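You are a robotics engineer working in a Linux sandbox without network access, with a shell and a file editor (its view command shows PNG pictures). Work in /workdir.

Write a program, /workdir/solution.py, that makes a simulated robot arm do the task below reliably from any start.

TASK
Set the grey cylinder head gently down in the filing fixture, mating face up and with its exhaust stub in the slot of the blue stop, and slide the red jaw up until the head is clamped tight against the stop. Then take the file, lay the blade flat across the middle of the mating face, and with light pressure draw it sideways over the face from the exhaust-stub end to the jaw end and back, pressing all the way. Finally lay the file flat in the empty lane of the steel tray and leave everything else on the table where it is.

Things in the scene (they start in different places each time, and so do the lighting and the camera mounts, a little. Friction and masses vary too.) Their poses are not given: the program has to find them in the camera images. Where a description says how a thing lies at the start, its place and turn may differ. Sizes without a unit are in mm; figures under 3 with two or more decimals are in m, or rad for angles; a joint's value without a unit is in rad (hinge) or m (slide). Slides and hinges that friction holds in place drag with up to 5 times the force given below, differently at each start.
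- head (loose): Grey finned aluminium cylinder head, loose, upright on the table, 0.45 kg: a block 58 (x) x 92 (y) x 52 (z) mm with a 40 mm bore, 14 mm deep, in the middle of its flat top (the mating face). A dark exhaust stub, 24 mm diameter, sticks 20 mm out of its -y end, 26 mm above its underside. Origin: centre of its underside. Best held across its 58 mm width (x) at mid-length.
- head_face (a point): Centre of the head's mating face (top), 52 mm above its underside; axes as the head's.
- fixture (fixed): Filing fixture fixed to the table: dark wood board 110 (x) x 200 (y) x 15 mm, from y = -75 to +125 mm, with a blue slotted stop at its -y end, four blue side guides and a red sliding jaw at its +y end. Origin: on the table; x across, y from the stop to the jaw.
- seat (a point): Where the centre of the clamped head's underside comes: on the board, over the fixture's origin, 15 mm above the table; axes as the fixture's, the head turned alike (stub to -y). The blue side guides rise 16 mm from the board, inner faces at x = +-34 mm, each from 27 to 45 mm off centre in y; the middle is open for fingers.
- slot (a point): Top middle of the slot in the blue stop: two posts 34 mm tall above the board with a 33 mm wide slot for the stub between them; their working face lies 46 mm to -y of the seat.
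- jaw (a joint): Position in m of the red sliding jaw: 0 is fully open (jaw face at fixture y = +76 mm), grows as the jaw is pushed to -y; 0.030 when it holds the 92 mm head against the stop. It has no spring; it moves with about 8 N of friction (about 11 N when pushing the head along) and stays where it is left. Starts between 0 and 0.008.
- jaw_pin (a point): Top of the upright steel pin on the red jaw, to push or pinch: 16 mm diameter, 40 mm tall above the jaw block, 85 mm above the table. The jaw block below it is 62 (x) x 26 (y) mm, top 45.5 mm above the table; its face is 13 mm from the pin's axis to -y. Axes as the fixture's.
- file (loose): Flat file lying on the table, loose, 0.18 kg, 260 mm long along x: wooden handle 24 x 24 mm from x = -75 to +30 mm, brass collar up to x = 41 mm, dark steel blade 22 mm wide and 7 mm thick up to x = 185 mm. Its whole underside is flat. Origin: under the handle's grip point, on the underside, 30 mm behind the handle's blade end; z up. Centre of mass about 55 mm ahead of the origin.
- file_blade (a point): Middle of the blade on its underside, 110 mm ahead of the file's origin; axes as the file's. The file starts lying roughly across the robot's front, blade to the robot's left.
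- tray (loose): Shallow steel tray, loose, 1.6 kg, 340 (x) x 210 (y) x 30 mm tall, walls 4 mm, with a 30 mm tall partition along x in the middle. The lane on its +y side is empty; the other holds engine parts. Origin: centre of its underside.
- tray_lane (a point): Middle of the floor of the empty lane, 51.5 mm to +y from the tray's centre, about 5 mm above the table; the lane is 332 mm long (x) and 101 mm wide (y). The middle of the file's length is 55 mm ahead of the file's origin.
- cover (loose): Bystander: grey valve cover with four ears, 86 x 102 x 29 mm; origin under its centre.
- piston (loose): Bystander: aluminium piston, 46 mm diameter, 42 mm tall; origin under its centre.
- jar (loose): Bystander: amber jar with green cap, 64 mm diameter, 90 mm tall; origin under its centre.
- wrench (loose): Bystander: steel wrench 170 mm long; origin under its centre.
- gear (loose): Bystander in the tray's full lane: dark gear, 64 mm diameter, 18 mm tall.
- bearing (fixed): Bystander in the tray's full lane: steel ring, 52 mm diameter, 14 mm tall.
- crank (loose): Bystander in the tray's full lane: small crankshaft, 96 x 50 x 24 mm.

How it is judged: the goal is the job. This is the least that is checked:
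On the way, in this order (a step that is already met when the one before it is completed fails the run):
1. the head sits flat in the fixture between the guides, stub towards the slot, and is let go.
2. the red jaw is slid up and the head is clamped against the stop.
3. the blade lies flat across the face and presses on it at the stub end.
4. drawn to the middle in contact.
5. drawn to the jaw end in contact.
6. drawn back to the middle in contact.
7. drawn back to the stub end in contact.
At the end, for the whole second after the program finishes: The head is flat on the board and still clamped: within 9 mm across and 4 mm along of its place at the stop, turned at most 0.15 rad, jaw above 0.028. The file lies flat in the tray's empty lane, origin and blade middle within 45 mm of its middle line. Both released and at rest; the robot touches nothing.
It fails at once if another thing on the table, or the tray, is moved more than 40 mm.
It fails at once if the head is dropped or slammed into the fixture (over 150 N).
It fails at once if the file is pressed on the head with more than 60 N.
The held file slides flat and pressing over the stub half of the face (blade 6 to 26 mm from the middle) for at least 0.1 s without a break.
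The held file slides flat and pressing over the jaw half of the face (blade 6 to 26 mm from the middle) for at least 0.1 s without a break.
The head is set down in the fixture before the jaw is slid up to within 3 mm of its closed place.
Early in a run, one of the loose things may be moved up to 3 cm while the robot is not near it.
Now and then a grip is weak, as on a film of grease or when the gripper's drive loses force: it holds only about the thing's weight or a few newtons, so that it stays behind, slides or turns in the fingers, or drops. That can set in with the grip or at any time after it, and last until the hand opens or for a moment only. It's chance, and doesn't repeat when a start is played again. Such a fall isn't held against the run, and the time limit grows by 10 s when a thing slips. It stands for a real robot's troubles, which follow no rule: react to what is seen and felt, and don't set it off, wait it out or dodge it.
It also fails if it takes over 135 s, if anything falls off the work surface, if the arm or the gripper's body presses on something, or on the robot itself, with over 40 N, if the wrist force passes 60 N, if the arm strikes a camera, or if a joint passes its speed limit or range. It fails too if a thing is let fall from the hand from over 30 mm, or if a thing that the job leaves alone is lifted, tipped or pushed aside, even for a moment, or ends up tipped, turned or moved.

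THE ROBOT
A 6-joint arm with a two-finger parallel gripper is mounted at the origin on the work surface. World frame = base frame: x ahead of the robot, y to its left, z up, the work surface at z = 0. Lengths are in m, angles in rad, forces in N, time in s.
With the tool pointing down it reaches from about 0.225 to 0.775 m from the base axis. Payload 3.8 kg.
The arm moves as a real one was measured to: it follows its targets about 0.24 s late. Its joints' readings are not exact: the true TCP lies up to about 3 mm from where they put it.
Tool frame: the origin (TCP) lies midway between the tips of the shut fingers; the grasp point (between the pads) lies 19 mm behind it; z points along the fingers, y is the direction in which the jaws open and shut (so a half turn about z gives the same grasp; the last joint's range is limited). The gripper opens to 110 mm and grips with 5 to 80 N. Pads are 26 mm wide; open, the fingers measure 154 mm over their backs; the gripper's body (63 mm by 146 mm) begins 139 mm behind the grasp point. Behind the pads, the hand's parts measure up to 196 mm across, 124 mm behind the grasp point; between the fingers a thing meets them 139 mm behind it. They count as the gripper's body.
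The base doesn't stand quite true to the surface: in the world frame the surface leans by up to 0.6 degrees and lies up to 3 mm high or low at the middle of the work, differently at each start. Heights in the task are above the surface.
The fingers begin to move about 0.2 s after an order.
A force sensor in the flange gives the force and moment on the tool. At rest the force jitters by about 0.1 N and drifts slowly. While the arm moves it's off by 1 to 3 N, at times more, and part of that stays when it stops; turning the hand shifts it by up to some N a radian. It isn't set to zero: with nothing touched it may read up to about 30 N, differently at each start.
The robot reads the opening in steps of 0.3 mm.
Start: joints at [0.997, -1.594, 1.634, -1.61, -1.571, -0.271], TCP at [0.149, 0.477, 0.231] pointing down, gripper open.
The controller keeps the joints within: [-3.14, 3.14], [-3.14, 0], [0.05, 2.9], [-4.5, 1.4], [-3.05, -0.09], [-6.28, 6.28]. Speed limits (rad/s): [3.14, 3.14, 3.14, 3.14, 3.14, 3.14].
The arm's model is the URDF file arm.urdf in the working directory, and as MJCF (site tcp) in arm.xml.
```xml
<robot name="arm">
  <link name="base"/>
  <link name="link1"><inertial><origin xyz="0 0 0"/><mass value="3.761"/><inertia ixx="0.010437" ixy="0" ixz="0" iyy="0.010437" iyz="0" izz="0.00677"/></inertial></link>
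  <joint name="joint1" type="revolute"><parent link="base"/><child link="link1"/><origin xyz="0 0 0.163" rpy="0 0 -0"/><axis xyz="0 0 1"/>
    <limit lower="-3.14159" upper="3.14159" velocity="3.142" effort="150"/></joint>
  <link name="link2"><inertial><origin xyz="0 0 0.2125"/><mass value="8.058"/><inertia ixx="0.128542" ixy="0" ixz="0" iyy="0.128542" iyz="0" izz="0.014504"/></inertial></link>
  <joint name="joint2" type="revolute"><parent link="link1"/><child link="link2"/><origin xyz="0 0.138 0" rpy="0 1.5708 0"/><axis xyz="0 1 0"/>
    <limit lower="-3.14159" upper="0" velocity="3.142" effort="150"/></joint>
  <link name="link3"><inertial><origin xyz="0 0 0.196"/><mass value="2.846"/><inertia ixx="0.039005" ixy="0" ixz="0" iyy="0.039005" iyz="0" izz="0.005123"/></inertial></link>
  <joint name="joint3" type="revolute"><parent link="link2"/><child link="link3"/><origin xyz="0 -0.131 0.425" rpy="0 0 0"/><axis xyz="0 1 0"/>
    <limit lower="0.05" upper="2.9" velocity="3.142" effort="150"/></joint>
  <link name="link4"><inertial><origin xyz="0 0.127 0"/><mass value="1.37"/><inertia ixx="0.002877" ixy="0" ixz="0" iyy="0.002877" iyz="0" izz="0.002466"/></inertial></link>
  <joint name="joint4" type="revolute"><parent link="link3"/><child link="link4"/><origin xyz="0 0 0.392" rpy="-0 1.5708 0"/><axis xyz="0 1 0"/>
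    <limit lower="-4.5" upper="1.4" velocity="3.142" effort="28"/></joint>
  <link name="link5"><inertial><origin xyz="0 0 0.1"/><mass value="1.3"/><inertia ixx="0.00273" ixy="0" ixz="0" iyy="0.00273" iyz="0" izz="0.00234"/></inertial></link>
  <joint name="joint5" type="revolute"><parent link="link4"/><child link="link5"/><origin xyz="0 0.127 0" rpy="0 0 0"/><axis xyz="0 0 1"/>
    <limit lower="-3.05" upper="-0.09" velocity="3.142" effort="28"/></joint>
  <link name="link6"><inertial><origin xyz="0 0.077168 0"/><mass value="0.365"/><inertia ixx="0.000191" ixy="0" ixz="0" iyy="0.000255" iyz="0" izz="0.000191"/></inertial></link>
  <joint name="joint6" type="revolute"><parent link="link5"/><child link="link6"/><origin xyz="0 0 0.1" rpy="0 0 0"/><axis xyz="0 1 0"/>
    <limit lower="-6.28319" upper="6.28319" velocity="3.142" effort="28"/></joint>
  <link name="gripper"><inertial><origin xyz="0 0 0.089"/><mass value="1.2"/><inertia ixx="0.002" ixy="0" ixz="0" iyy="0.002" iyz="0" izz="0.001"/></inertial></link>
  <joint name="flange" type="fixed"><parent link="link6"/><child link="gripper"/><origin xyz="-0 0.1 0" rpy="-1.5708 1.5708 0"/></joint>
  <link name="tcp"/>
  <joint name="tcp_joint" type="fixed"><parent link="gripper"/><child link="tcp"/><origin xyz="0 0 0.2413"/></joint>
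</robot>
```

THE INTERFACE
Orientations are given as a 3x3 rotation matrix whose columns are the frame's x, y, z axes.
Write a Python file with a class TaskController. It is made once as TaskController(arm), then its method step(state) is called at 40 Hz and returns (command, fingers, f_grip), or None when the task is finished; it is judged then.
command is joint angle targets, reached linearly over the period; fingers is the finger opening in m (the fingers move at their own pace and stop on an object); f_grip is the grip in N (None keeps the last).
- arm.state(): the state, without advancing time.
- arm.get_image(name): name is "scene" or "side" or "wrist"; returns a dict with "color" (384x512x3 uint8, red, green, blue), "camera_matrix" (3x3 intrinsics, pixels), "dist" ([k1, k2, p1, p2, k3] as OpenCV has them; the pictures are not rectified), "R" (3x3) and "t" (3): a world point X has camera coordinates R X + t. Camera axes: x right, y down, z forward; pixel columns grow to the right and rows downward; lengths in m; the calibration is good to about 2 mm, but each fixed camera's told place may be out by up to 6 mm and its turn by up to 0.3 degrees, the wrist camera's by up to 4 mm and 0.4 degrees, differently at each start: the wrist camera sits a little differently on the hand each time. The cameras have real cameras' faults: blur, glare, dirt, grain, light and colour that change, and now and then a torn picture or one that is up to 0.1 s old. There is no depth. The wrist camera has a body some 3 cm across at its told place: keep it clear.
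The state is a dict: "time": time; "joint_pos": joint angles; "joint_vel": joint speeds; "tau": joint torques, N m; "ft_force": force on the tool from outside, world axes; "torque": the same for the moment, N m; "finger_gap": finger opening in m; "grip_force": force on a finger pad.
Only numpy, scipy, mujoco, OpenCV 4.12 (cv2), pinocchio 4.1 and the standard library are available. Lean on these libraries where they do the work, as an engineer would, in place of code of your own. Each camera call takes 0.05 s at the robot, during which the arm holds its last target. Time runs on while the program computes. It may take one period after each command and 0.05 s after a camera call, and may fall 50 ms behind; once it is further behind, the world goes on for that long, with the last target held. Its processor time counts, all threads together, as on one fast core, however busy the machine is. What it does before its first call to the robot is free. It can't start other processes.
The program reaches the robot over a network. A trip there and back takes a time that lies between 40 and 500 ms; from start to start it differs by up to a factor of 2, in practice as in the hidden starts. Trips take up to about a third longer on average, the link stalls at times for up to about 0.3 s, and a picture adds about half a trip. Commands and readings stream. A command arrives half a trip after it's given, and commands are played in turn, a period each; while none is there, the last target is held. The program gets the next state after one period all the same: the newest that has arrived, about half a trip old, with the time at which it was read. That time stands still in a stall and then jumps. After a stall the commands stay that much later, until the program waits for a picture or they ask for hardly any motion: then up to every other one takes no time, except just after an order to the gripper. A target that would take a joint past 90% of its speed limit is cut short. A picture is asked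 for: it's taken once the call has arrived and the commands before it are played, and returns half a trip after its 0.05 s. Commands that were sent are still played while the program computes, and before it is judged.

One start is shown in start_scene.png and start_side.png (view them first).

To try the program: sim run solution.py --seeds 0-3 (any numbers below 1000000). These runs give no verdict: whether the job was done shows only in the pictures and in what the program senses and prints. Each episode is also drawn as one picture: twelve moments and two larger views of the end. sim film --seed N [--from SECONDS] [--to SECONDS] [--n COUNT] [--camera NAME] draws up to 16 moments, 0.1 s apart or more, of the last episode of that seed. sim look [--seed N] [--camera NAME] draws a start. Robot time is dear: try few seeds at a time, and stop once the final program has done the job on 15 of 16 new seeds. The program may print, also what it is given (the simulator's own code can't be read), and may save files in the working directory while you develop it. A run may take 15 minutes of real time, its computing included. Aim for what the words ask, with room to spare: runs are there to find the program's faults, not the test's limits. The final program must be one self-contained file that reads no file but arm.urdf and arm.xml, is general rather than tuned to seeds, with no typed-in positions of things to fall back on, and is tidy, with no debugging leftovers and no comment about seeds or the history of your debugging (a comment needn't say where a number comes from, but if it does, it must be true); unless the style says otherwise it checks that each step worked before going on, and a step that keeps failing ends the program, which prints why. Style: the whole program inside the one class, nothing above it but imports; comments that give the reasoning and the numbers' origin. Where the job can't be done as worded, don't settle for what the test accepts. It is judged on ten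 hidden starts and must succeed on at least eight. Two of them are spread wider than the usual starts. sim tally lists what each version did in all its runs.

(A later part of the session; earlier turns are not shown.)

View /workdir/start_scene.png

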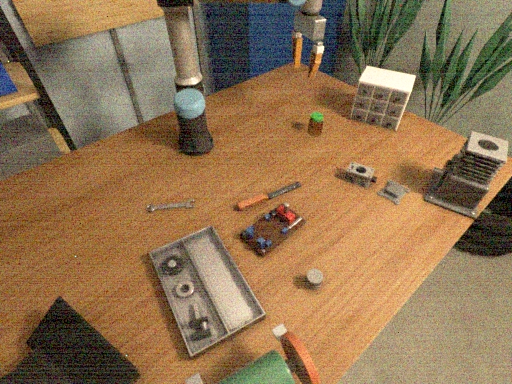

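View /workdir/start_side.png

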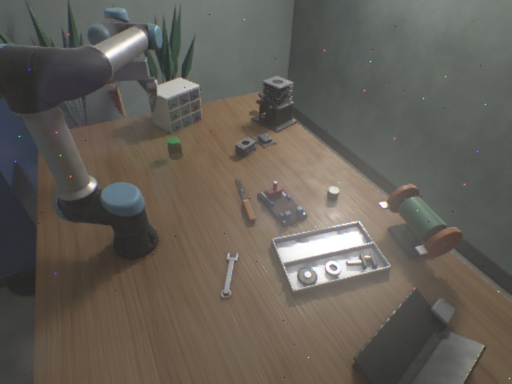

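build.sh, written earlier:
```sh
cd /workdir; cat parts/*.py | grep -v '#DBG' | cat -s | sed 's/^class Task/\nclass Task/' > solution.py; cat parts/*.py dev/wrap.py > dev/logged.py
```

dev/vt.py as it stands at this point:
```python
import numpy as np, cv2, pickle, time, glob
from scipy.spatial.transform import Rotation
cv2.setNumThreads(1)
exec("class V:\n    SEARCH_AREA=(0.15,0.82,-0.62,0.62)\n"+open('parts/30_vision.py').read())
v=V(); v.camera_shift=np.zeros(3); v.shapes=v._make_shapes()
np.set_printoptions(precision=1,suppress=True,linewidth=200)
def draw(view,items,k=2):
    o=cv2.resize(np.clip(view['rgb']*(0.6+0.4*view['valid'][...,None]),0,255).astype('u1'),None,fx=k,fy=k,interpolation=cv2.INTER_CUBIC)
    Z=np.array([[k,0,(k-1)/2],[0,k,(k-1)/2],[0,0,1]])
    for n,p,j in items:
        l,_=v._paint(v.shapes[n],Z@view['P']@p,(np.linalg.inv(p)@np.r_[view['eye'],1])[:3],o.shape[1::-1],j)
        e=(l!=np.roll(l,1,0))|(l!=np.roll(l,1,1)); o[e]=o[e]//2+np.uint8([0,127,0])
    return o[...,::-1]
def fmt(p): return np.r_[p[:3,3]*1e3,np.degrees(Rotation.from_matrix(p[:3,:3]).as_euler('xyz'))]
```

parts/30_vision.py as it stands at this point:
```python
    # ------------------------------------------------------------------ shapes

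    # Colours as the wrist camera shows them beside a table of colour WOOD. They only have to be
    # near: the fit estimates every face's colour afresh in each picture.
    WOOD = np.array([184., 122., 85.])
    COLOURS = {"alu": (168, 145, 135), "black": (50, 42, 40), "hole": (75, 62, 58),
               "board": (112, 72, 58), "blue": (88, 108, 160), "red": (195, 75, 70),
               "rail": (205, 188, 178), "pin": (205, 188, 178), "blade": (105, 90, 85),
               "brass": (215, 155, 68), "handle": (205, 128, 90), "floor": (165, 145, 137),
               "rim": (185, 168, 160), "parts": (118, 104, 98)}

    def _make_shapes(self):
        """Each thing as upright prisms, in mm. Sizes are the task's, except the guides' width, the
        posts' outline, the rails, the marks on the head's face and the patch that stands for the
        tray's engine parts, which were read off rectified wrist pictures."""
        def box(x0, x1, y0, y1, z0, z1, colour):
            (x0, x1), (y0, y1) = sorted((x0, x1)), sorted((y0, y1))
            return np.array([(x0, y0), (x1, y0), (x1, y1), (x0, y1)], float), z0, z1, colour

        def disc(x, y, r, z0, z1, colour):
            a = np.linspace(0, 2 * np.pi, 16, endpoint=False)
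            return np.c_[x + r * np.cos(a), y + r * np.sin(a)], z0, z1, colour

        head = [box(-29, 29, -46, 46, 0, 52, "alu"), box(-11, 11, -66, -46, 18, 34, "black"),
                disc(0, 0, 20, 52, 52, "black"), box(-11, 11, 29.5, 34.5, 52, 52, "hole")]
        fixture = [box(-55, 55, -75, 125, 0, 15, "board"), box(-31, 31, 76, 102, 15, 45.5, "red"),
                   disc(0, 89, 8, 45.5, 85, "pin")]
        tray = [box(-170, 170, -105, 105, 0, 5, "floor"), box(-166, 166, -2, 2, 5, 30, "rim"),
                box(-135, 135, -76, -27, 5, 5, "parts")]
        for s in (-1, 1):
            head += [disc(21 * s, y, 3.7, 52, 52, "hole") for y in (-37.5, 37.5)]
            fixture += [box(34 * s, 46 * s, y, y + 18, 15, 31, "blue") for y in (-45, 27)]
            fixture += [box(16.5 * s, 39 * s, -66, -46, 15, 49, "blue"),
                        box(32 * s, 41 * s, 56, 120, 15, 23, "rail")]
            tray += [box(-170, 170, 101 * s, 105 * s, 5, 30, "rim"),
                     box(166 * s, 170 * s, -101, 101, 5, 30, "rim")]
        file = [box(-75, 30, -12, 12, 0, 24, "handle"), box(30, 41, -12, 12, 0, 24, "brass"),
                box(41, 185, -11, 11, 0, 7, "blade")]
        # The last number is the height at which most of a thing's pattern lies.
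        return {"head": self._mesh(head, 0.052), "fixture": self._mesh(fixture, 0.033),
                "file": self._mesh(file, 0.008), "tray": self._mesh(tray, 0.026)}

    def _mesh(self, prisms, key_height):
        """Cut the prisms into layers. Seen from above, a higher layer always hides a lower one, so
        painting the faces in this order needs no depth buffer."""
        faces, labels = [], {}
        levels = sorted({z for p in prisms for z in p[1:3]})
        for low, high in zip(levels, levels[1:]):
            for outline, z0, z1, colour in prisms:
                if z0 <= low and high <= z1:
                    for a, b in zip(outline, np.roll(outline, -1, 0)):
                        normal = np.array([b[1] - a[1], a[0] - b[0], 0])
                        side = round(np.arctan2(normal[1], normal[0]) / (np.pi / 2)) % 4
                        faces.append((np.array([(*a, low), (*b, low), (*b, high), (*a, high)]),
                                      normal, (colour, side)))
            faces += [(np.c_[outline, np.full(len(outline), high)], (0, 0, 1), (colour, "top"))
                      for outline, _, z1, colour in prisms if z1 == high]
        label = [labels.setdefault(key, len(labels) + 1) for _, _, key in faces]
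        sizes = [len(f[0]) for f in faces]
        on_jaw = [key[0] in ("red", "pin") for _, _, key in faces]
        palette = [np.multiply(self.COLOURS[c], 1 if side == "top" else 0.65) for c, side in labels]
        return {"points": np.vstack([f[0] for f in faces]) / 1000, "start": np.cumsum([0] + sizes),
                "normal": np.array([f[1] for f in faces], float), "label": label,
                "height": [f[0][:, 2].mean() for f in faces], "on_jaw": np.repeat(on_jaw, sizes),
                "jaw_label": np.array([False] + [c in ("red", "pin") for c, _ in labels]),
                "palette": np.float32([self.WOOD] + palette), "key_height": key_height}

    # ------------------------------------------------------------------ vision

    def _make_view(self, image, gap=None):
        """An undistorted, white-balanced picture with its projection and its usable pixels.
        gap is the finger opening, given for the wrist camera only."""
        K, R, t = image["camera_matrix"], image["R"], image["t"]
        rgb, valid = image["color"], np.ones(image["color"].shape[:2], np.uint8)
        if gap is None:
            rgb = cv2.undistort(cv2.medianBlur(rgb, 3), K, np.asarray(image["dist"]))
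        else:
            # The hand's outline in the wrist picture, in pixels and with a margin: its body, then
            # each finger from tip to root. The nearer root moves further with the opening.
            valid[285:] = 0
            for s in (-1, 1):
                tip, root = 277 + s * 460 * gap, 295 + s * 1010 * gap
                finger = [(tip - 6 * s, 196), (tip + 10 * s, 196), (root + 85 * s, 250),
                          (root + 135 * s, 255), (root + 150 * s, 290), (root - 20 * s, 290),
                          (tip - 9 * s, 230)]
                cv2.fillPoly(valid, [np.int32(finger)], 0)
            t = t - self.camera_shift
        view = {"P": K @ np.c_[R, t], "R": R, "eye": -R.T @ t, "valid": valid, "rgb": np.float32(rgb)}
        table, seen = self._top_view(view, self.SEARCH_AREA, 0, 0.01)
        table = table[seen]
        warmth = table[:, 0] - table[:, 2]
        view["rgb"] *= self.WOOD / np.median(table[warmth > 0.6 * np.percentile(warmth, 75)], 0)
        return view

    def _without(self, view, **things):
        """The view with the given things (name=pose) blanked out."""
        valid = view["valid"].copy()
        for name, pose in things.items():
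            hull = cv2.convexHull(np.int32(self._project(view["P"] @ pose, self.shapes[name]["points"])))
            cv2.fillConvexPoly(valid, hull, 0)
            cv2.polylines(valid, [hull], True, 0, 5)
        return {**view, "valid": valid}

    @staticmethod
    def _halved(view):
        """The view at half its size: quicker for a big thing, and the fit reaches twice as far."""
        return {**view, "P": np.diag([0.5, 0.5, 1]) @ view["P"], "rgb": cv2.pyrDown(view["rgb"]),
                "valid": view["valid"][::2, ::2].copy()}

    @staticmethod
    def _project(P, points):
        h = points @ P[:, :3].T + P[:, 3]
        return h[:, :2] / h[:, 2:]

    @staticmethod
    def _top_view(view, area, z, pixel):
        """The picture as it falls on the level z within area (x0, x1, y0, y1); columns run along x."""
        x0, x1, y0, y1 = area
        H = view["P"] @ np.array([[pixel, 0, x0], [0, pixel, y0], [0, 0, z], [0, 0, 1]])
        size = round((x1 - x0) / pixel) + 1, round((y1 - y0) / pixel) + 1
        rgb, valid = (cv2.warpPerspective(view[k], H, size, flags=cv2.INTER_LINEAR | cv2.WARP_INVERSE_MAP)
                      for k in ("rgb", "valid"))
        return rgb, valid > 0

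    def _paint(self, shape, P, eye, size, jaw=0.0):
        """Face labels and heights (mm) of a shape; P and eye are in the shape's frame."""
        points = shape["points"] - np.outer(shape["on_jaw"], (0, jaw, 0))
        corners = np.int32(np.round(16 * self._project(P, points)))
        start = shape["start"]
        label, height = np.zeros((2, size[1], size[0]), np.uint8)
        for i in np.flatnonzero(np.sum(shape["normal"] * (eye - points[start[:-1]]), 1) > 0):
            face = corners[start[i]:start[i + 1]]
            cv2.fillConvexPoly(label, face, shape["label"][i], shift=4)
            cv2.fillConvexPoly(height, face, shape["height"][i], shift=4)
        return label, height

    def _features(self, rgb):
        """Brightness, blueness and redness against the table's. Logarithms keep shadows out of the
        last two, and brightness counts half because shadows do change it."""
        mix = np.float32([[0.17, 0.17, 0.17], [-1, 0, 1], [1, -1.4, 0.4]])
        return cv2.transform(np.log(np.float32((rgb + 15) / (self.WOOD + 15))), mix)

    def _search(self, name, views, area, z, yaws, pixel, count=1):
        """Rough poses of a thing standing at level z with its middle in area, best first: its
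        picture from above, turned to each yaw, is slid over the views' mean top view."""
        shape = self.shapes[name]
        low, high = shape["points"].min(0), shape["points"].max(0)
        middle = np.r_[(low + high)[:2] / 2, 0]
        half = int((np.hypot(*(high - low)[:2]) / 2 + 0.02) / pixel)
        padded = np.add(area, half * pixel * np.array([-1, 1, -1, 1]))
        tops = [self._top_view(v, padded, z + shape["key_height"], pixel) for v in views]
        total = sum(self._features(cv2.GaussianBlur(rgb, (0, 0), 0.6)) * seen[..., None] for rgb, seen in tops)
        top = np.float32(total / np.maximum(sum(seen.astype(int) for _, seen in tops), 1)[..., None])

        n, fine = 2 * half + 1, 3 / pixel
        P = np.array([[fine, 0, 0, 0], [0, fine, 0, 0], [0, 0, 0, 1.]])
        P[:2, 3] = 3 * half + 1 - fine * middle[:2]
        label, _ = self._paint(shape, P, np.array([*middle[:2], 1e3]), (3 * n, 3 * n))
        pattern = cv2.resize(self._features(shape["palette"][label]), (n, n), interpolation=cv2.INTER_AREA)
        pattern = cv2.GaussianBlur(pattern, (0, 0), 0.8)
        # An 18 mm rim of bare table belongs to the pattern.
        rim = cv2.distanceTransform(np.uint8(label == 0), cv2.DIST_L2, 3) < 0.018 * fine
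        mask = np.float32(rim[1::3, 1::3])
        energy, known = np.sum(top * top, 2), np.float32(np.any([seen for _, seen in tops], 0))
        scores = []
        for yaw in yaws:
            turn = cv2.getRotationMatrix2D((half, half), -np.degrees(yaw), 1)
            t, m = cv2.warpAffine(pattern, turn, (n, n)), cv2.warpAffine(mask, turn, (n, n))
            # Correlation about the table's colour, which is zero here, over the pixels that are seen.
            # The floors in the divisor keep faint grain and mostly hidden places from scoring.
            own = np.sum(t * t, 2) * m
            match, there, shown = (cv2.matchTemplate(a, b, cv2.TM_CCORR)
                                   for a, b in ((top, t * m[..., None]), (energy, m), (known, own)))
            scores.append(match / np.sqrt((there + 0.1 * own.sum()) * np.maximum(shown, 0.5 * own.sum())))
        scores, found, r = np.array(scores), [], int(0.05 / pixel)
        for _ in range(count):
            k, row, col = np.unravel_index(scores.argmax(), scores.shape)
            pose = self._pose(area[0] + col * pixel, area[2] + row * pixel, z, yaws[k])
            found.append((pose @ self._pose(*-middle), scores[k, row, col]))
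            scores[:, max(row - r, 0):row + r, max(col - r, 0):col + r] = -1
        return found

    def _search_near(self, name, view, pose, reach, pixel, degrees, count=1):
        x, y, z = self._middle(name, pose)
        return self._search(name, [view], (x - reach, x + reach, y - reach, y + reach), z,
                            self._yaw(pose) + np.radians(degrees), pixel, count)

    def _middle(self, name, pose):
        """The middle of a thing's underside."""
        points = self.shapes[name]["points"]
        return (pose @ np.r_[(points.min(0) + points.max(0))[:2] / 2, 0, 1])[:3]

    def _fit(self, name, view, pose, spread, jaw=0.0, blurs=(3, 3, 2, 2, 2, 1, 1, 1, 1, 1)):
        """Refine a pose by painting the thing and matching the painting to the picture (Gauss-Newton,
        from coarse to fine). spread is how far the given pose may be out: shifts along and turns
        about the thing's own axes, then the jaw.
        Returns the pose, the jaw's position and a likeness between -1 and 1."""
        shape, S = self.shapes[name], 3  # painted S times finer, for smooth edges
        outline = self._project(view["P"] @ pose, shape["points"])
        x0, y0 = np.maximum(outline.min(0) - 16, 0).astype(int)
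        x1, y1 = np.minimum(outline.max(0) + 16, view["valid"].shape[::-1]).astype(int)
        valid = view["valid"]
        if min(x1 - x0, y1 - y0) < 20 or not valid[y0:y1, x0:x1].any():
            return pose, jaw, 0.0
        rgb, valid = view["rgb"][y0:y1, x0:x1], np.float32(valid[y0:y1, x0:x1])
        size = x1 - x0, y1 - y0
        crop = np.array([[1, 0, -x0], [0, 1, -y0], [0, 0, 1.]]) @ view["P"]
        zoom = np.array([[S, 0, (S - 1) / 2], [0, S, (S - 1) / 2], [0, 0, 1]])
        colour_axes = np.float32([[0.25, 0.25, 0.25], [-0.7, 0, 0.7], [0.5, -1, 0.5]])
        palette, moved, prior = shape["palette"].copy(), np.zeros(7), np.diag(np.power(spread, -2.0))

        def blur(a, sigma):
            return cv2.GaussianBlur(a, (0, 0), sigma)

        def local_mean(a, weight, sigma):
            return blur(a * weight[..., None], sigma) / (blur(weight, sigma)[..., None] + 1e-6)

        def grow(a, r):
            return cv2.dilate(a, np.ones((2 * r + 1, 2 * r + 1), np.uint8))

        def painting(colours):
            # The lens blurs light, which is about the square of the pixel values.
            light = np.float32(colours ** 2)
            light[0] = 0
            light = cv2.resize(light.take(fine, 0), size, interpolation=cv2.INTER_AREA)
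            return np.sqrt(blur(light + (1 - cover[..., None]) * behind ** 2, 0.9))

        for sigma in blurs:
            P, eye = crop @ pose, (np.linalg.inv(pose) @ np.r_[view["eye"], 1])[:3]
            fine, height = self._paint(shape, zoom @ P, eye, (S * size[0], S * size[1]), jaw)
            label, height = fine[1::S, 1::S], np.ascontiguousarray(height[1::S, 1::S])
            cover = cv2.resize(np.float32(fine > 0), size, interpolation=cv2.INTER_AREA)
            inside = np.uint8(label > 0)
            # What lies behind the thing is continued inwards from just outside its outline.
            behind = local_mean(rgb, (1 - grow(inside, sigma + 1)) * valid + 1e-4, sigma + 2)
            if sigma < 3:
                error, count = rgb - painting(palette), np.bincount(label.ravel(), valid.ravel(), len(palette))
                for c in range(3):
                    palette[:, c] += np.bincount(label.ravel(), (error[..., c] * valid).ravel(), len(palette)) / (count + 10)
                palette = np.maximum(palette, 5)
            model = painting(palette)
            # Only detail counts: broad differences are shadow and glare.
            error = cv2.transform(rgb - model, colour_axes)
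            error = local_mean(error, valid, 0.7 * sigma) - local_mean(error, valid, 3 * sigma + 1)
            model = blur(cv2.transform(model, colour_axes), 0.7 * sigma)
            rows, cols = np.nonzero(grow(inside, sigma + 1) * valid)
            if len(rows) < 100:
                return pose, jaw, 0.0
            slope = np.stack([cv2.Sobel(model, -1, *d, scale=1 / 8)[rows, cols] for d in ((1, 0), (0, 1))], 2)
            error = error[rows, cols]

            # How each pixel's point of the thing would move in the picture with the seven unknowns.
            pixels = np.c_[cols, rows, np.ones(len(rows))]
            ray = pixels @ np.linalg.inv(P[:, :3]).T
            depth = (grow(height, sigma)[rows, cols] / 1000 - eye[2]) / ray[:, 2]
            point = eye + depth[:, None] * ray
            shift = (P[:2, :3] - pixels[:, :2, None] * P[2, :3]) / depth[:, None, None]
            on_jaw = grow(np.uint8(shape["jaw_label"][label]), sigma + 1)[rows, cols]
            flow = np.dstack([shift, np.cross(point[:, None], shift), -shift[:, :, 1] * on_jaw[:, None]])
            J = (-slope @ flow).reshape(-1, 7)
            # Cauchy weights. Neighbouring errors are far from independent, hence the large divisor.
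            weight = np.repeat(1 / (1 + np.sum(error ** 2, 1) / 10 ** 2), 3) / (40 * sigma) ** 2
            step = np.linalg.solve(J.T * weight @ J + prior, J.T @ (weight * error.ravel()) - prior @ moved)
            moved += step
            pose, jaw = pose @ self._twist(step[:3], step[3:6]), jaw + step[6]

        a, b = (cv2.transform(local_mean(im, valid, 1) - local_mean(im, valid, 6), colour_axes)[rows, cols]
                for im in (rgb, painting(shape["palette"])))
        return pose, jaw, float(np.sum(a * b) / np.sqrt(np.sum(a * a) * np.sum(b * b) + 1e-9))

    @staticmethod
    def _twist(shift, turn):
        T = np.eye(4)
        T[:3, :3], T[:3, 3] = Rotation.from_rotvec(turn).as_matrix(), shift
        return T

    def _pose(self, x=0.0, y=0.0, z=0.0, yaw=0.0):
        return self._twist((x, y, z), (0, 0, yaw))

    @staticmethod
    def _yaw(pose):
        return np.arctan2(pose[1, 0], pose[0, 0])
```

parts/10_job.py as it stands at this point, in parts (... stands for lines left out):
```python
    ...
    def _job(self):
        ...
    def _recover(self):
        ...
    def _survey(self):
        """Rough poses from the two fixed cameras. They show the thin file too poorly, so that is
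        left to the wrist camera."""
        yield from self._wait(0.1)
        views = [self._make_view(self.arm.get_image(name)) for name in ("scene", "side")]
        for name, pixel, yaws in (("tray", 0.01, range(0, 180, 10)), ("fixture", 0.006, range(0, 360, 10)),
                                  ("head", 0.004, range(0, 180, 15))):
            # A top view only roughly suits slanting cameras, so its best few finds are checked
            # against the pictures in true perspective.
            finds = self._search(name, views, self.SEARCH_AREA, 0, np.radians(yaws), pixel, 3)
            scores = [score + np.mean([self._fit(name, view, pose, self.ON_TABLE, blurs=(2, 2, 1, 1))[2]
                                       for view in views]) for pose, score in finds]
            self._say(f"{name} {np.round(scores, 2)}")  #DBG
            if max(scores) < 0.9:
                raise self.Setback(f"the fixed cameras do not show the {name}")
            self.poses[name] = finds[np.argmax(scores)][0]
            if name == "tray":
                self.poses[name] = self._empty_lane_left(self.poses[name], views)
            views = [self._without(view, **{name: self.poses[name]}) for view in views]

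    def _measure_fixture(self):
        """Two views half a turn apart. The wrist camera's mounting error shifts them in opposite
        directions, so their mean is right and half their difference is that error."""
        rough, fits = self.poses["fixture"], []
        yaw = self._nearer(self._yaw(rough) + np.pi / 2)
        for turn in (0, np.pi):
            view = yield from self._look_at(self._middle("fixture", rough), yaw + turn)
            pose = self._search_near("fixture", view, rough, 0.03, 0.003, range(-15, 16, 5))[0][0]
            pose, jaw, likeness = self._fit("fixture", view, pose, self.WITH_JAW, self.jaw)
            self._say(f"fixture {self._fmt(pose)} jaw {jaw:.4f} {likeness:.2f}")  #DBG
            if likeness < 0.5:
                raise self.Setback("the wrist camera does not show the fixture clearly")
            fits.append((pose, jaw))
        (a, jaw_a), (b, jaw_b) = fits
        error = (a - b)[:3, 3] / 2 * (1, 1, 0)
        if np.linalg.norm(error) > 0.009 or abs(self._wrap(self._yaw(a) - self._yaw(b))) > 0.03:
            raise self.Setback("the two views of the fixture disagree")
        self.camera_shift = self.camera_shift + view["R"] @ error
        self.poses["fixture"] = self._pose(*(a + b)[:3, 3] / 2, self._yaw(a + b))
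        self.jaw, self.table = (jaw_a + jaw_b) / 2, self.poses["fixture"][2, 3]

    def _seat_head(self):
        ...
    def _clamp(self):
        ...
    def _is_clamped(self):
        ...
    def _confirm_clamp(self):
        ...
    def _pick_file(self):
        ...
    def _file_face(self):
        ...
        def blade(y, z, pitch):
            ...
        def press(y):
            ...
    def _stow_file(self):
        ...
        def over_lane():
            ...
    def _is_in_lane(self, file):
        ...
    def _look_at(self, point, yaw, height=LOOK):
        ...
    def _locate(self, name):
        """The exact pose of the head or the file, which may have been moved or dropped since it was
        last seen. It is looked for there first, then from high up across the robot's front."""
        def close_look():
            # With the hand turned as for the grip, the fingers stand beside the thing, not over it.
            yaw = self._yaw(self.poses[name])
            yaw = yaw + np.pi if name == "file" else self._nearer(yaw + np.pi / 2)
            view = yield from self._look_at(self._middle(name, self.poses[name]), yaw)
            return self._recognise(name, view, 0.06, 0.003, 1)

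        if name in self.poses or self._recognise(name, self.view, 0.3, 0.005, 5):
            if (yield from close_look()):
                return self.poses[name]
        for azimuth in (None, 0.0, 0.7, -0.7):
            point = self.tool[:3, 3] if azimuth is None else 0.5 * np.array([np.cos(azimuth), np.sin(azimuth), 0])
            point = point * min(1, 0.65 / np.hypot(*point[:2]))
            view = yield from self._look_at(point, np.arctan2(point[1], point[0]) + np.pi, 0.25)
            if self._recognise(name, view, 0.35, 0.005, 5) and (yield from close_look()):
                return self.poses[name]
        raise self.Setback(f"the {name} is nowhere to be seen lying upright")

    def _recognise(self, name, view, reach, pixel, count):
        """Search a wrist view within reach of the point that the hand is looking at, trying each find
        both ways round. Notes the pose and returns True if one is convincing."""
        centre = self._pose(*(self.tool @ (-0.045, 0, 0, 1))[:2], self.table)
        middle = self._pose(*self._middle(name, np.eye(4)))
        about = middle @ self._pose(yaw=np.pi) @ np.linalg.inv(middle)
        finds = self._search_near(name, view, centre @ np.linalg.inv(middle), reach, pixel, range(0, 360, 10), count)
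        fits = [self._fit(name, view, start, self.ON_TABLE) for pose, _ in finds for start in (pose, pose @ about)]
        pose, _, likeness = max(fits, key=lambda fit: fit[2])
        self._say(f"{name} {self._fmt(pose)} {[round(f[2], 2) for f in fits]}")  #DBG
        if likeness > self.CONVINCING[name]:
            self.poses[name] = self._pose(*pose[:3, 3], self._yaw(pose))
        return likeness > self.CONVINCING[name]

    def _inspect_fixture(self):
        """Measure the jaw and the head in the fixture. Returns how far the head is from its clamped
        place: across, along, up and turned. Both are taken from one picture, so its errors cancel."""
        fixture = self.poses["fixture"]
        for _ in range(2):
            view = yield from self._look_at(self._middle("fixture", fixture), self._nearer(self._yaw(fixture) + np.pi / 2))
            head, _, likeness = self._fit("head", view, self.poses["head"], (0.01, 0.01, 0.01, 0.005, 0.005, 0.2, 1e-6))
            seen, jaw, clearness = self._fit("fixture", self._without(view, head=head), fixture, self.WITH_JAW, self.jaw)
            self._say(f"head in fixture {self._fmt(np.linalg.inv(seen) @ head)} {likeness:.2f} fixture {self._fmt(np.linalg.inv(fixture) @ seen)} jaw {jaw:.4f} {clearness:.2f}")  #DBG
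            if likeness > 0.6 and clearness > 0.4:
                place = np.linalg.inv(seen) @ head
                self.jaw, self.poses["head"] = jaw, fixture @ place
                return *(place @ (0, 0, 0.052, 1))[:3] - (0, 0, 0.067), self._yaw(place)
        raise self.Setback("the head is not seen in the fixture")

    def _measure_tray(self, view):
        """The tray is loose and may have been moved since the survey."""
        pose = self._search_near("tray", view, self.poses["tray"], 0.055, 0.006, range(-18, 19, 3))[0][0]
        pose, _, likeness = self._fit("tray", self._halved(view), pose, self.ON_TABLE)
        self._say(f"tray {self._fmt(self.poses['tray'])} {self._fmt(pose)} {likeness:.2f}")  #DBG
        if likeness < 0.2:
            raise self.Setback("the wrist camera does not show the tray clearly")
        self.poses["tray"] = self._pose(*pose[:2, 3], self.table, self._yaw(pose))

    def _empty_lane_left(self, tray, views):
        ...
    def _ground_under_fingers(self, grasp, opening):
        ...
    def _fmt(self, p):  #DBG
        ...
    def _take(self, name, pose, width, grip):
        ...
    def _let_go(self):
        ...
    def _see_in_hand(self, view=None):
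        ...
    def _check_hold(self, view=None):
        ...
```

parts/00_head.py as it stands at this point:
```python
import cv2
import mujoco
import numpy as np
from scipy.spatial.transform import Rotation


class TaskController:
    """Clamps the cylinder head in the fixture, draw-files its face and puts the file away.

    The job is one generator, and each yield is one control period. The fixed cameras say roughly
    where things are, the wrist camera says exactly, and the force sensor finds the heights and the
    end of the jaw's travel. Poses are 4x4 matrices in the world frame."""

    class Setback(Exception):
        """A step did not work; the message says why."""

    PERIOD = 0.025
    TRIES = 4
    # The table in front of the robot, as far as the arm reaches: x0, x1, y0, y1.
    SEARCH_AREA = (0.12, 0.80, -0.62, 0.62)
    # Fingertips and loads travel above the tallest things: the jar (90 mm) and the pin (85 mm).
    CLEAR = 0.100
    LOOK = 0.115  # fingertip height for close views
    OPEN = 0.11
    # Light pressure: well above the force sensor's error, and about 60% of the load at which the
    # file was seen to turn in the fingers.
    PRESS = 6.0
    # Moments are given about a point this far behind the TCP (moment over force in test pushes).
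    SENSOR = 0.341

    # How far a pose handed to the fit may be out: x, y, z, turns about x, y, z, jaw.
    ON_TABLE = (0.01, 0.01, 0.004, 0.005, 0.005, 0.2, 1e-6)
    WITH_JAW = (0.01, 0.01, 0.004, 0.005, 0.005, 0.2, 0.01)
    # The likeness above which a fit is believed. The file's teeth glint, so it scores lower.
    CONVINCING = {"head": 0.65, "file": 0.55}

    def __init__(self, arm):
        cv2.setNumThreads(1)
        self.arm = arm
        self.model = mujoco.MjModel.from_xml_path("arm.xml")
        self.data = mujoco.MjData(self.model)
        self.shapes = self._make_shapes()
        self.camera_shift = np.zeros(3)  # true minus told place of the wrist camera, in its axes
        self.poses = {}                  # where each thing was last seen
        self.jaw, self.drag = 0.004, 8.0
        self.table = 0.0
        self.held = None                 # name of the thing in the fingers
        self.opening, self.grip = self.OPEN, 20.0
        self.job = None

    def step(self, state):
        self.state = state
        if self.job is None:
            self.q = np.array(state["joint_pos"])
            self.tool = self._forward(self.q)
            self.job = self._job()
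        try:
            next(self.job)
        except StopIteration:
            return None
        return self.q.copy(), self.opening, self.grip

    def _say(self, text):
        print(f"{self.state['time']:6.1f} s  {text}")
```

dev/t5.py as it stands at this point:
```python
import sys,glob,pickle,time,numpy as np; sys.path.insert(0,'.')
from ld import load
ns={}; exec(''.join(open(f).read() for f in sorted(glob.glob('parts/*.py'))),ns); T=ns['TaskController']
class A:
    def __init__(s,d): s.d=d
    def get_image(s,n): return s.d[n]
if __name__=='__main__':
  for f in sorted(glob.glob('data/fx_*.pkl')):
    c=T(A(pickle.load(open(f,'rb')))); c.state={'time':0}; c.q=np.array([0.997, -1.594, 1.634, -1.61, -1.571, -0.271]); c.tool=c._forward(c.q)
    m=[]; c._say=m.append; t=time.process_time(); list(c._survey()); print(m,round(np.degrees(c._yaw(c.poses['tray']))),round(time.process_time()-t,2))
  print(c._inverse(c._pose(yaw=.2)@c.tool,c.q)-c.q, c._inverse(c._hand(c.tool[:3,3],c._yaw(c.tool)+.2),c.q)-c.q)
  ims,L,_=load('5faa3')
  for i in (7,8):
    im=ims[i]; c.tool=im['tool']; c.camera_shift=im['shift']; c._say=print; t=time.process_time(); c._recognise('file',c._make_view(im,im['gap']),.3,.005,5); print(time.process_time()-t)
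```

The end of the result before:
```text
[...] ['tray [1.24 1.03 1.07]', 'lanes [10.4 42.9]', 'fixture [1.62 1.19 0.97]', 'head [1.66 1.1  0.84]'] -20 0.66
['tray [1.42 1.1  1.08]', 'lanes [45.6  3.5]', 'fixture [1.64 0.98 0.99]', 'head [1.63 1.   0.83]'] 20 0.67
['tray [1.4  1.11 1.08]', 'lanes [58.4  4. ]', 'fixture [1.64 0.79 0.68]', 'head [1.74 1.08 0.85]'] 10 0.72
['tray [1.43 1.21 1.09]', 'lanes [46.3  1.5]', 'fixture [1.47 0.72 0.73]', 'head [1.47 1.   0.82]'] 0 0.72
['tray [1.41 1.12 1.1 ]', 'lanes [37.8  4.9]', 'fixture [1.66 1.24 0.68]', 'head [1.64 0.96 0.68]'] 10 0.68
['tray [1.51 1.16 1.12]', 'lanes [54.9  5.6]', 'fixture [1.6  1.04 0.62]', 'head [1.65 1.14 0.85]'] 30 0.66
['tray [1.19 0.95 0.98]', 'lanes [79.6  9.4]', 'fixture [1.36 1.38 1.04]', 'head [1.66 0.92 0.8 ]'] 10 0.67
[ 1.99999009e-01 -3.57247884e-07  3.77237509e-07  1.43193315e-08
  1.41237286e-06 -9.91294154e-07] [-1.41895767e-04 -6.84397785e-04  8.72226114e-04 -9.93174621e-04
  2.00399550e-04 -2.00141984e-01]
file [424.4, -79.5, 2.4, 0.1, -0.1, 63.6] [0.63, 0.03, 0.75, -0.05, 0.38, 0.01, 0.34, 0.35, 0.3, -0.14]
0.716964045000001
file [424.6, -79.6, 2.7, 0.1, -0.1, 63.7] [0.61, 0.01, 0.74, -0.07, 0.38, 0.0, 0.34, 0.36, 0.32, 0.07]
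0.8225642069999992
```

```bash
cd /workdir; cat > dev/t6.py <<'E'
from t5 import *
from vt import draw,fmt,cv2
c=T(A(pickle.load(open('data/fx_fbf91.pkl','rb')))); vs=[c._make_view(c.arm.get_image(n)) for n in ('scene','side')]
print([(fmt(p),s) for p,s in c._search('fixture',vs,c.SEARCH_AREA,0,np.radians(range(0,360,10)),.006,3)])
ims,L,_=load('5faa3'); im=ims[7]; c.tool=im['tool']; c.camera_shift=im['shift']; w=c._make_view(im,im['gap'])
f=c._search('file',[w],(.3,.9,-.3,.3),0,np.radians(range(0,360,10)),.005,3)
it=[]
for p,s in f:
    q,_,l=c._fit('file',w,p,c.ON_TABLE); print(fmt(p),s,fmt(q),l); it.append(('file',q,0))
cv2.imwrite('pics/o1.png',draw(w,it))
E
python dev/t6.py
```

View /workdir/pics/o1.png

```text
[(array([678., -45.,   0.,   0.,   0.,   0.]), np.float32(0.70559853)), (array([821.5, 493.4,   0. ,   0. ,   0. ,  70. ]), np.float32(0.5753678)), (array([ 664.3, -644.6,    0. ,    0. ,    0. ,   10. ]), np.float32(0.5737298))]
[ 532.5  122.6    0.     0.     0.  -120. ] 0.852698 [ 527.3  116.7    3.9   -0.    -0.  -118.8] 0.6309916377067566
[417.5 -82.6   0.    0.    0.   60. ] 0.8181228 [424.9 -79.5   3.    0.2  -0.1  63.6] 0.7568296194076538
[ 533.8  176.7    0.     0.     0.  -110. ] 0.7703438 [ 540.9  170.1    0.2   -0.    -0.  -114.4] 0.37021514773368835
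```

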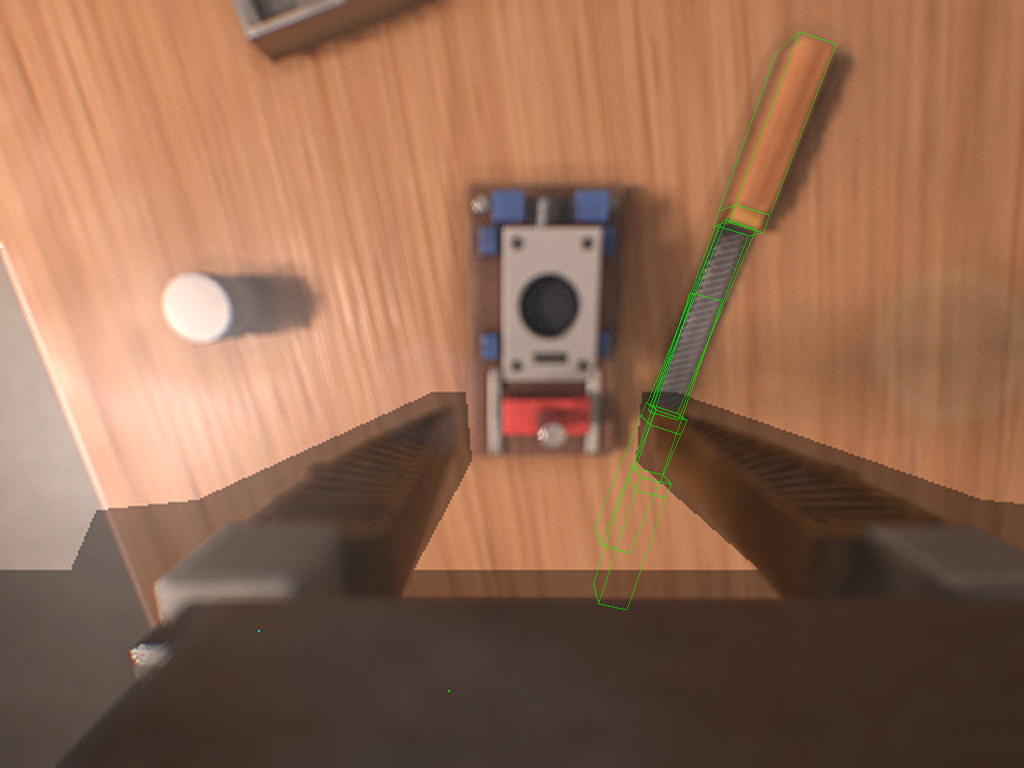

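```bash
cd /workdir; python - <<'E'
s=open('parts/30_vision.py').read()
a=s.index("        # The last number is the height"); b=s.index("        \"\"\"Cut the prisms")
s=s[:a]+'''        # With each goes its key point: the middle of its plainest pattern (the file's blade).
        return {"head": self._mesh(head, (0, 0, 52)), "fixture": self._mesh(fixture, (0, 25, 33)),
                "file": self._mesh(file, (113, 0, 8)), "tray": self._mesh(tray, (0, 0, 26))}

    def _mesh(self, prisms, key):
'''+s[b:]
s=s.replace('label = [labels.setdefault(key, len(labels) + 1) for _, _, key in faces]','label = [labels.setdefault(kind, len(labels) + 1) for _, _, kind in faces]').replace('on_jaw = [key[0] in ("red", "pin") for _, _, key in faces]','on_jaw = [kind[0] in ("red", "pin") for _, _, kind in faces]')
s=s.replace('"key_height": key_height}','"key": np.divide(key, 1000)}').replace('shape["key_height"]','shape["key"][2]')
s=s.replace('''        low, high = shape["points"].min(0), shape["points"].max(0)
        middle = np.r_[(low + high)[:2] / 2, 0]
        half = int((np.hypot(*(high - low)[:2]) / 2 + 0.02) / pixel)
''','''        middle = shape["key"] * (1, 1, 0)
        half = int((np.hypot(*(shape["points"] - middle)[:, :2].T).max() + 0.02) / pixel)
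''').replace("with its middle in area","with its key point in area")
a=s.index("    def _search_near("); b=s.index("    def _fit(self")
s=s[:a]+'''    def _search_near(self, name, view, point, reach, pixel, yaws, count=1):
        x, y = point[:2]
        return self._search(name, [view], (x - reach, x + reach, y - reach, y + reach), self.table, yaws, pixel, count)

    def _key_point(self, name):
        return (self.poses[name] @ np.r_[self.shapes[name]["key"], 1])[:3]

'''+s[b:]
open('parts/30_vision.py','w').write(s)

s=open('parts/10_job.py').read()
a=s.index('        for name, pixel, yaws in (("tray"'); b=s.index("    def _measure_fixture")
s=s[:a]+'''        for name, pixel, yaws in (("fixture", 0.006, range(0, 360, 10)), ("tray", 0.01, range(0, 180, 10))):
            self.poses[name], score = self._search(name, views, self.SEARCH_AREA, 0, np.radians(yaws), pixel)[0]
            self._say(f"{name} {score:.2f}")  #DBG
            if score < 0.5:
                raise self.Setback(f"the fixed cameras do not show the {name}")
        self.poses["tray"] = self._empty_lane_left(self.poses["tray"], views)
        # Seen aslant, the head is just one grey lump of several, so the best few are checked against
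        # the pictures in true perspective.
        views = [self._without(view, **self.poses) for view in views]
        finds = self._search("head", views, self.SEARCH_AREA, 0, np.radians(range(0, 180, 15)), 0.004, 6)
        likeness = [np.mean([self._fit("head", view, pose, self.ON_TABLE, blurs=(2, 2, 1, 1))[2] for view in views])
                    for pose, _ in finds]
        self._say(f"head {np.round(likeness, 2)}")  #DBG
        self.poses["head"] = finds[np.argmax(likeness)][0]

'''+s[b:]
s=s.replace('''        rough, fits = self.poses["fixture"], []
        yaw = self._nearer(self._yaw(rough) + np.pi / 2)
''','''        yaw, fits = self._nearer(self._yaw(self.poses["fixture"]) + np.pi / 2), []
''').replace('''self._look_at(self._middle("fixture", rough), yaw + turn)
            pose = self._search_near("fixture", view, rough, 0.03, 0.003, range(-15, 16, 5))[0][0]
''','''self._look_at(self._key_point("fixture"), yaw + turn)
            pose = self._search_near("fixture", view, self._key_point("fixture"), 0.06, 0.004, self.ALL_YAWS)[0][0]
''').replace('''            fits.append((pose, jaw))
''','''            self.poses["fixture"] = pose
            fits.append((pose, jaw))
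''').replace('self._middle("fixture", fixture)','self._key_point("fixture")')
a=s.index('        def close_look():'); b=s.index("    def _inspect_fixture")
s=s[:a]+'''        def close_look():
            # With the hand turned as for the grip, the fingers stand beside the thing, not over it.
            pose = self.poses[name]
            if name == "file":
                view = yield from self._look_at((pose @ (0.055, 0, 0, 1))[:3], self._yaw(pose) + np.pi)
            else:
                view = yield from self._look_at(pose[:3, 3], self._nearer(self._yaw(pose) + np.pi / 2))
            return self._recognise(name, view, self._key_point(name), 0.06, 0.003, 1)

        if name in self.poses or self._recognise(name, self.view, self.view["eye"], 0.3, 0.006, 4):
            if (yield from close_look()):
                return self.poses[name]
        for azimuth in (None, 0.0, 0.7, -0.7):
            point = self.tool[:3, 3] if azimuth is None else 0.5 * np.array([np.cos(azimuth), np.sin(azimuth), 0])
            point = point * min(1, 0.65 / np.hypot(*point[:2]))
            view = yield from self._look_at(point, np.arctan2(point[1], point[0]) + np.pi, 0.25)
            if self._recognise(name, view, point, 0.3, 0.006, 4) and (yield from close_look()):
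                return self.poses[name]
        raise self.Setback(f"the {name} is nowhere to be seen lying upright")

    def _recognise(self, name, view, point, reach, pixel, count):
        """Search a wrist view within reach of point, trying each find both ways round. Notes the pose
        and returns True if one is convincing."""
        key = self._pose(*self.shapes[name]["key"])
        about = key @ self._pose(yaw=np.pi) @ np.linalg.inv(key)
        finds = self._search_near(name, view, point, reach, pixel, self.ALL_YAWS, count)
        fits = [self._fit(name, view, start, self.ON_TABLE) for pose, _ in finds for start in (pose, pose @ about)]
        # The file's handle is much like the table, so a near tie goes to the way the blade last
        # pointed: at first, to the robot's left.
        way = self.poses[name][:2, 0] if name in self.poses else np.array([0, 1.])
        pose, _, likeness = max(fits, key=lambda fit: fit[2] + 0.05 * (name == "file") * fit[0][:2, 0] @ way)
        self._say(f"{name} {self._fmt(pose)} {[round(f[2], 2) for f in fits]}")  #DBG
        if likeness > self.CONVINCING[name]:
            self.poses[name] = self._pose(*pose[:3, 3], self._yaw(pose))
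        return likeness > self.CONVINCING[name]

'''+s[b:]
s=s.replace('''        pose = self._search_near("tray", view, self.poses["tray"], 0.055, 0.006, range(-18, 19, 3))[0][0]
''','''        yaws = self._yaw(self.poses["tray"]) + np.radians(range(-18, 19, 3))
        pose = self._search_near("tray", view, self._key_point("tray"), 0.055, 0.006, yaws)[0][0]
''')
open('parts/10_job.py','w').write(s)
s=open('parts/00_head.py').read()
s=s.replace('''    # Fingertips and loads''','''    ALL_YAWS = np.radians(range(0, 360, 10))
    # Fingertips and loads''')
open('parts/00_head.py','w').write(s)
E
sed -i "s/c._recognise('file',c._make_view(im,im\['gap'\]),.3,.005,5)/w=c._make_view(im,im['gap']); c._recognise('file',w,w['eye'],.3,.006,4)/" dev/t5.py; python dev/t5.py; sh dev/build.sh;  sim run dev/logged.py --seeds 3-4
```

```text
['fixture 0.82', 'tray 0.92', 'lanes [ 7.6 54.2]', 'head [ 0.81  0.3   0.23  0.37  0.19 -0.02]'] -20 0.52
['fixture 0.84', 'tray 0.94', 'lanes [45.7  5.1]', 'head [ 0.78  0.33  0.1   0.08  0.29 -0.01]'] 20 0.43
['fixture 0.83', 'tray 0.91', 'lanes [45.4  6.8]', 'head [0.89 0.31 0.21 0.21 0.22 0.25]'] 20 0.41
['fixture 0.81', 'tray 0.92', 'lanes [42.3  4.8]', 'head [0.8  0.33 0.13 0.13 0.23 0.1 ]'] 10 0.42
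['fixture 0.73', 'tray 0.86', 'lanes [ 7.2 65. ]', 'head [0.78 0.31 0.34 0.12 0.16 0.23]'] -10 0.41
['fixture 0.77', 'tray 0.92', 'lanes [52.9  4.8]', 'head [0.87 0.27 0.16 0.01 0.05 0.26]'] 0 0.41
['fixture 0.78', 'tray 0.92', 'lanes [50.7  4.2]', 'head [0.89 0.35 0.22 0.3  0.46 0.03]'] 0 0.42
['fixture 0.79', 'tray 0.93', 'lanes [49.5  4.2]', 'head [0.78 0.32 0.05 0.14 0.07 0.03]'] 10 0.42
['fixture 0.81', 'tray 0.92', 'lanes [28.4  2.5]', 'head [0.83 0.25 0.24 0.31 0.14 0.08]'] 10 0.4
['fixture 0.82', 'tray 0.90', 'lanes [10.4 42.9]', 'head [0.87 0.35 0.11 0.14 0.28 0.37]'] -20 0.4
['fixture 0.81', 'tray 0.93', 'lanes [45.6  3.5]', 'head [0.82 0.28 0.15 0.12 0.18 0.04]'] 20 0.39
['fixture 0.77', 'tray 0.92', 'lanes [58.4  4. ]', 'head [0.89 0.34 0.11 0.2  0.16 0.26]'] 10 0.4
['fixture 0.70', 'tray 0.92', 'lanes [46.3  1.5]', 'head [ 0.69  0.29  0.16  0.17 -0.05  0.27]'] 0 0.4
['fixture 0.80', 'tray 0.92', 'lanes [37.8  4.9]', 'head [0.84 0.21 0.02 0.3  0.26 0.11]'] 10 0.41
['fixture 0.77', 'tray 0.92', 'lanes [54.9  5.6]', 'head [0.87 0.39 0.14 0.09 0.54 0.24]'] 30 0.41
['fixture 0.71', 'tray 0.86', 'lanes [79.6  9.4]', 'head [0.84 0.18 0.3  0.03 0.07 0.27]'] 10 0.41
[ 1.99999009e-01 -3.57247884e-07  3.77237509e-07  1.43193315e-08
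  1.41237286e-06 -9.91294154e-07] [-1.41895767e-04 -6.84397785e-04  8.72226114e-04 -9.93174621e-04
  2.00399550e-04 -2.00141984e-01]
file [424.8, -78.9, 2.5, 0.1, -0.1, 63.6] [0.63, 0.74, 0.37, 0.01, 0.28, 0.3, 0.42, 0.18]
0.5896584269999998
file [424.9, -79.1, 2.8, 0.1, -0.1, 63.7] [0.61, 0.73, 0.36, 0.01, 0.4, 0.26, 0.26, 0.28]
0.5739293490000001
seed 3: stopped at 0.00 s: the program stopped with an error, or used up its computing time (0.0 s)
  peaks (forces smoothed over 0.04 s; joint_speed as a share of its limit): {'wrist_N': 0.0, 'joint_speed': 0.0}
  printed:
    Traceback (most recent call last):
      File "/workdir/dev/logged.py", line 949, in step
        s.put('log', np.r_[st['time'], s.tool[:3, 3], s._measured(), st['ft_force'], st['torque'], st['finger_gap'], st['grip_force'], s._yaw(s.tool), s.opening, s.grip, s.q[5]])
        ~~~~~^^^^^^^^^^^^^^^^^^^^^^^^^^^^^^^^^^^^^^^^^^^^^^^^^^^^^^^^^^^^^^^^^^^^^^^^^^^^^^^^^^^^^^^^^^^^^^^^^^^^^^^^^^^^^^^^^^^^^^^^^^^^^^^^^^^^^^^^^^^^^^^^^^^^^^^^^^^^^^^^^^^^^
      File "/workdir/dev/logged.py", line 944, in put
        def put(s, k, v): s.f.write(pickle.dumps((k, v)))
                          ^^^^^^^^^
    AttributeError: 'NoneType' object has no attribute 'write'
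seed 4: stopped at 0.00 s: the program stopped with an error, or used up its computing time (0.0 s)
  peaks (forces smoothed over 0.04 s; joint_speed as a share of its limit): {'wrist_N': 0.0, 'joint_speed': 0.0}
  printed:
    Traceback (most recent call last):
      File "/workdir/dev/logged.py", line 949, in step
        s.put('log', np.r_[st['time'], s.tool[:3, 3], s._measured(), st['ft_force'], st['torque'], st['finger_gap'], st['grip_force'], s._yaw(s.tool), s.opening, s.grip, s.q[5]])
        ~~~~~^^^^^^^^^^^^^^^^^^^^^^^^^^^^^^^^^^^^^^^^^^^^^^^^^^^^^^^^^^^^^^^^^^^^^^^^^^^^^^^^^^^^^^^^^^^^^^^^^^^^^^^^^^^^^^^^^^^^^^^^^^^^^^^^^^^^^^^^^^^^^^^^^^^^^^^^^^^^^^^^^^^^^
      File "/workdir/dev/logged.py", line 944, in put
        def put(s, k, v): s.f.write(pickle.dumps((k, v)))
                          ^^^^^^^^^
    AttributeError: 'NoneType' object has no attribute 'write'
2 run
```

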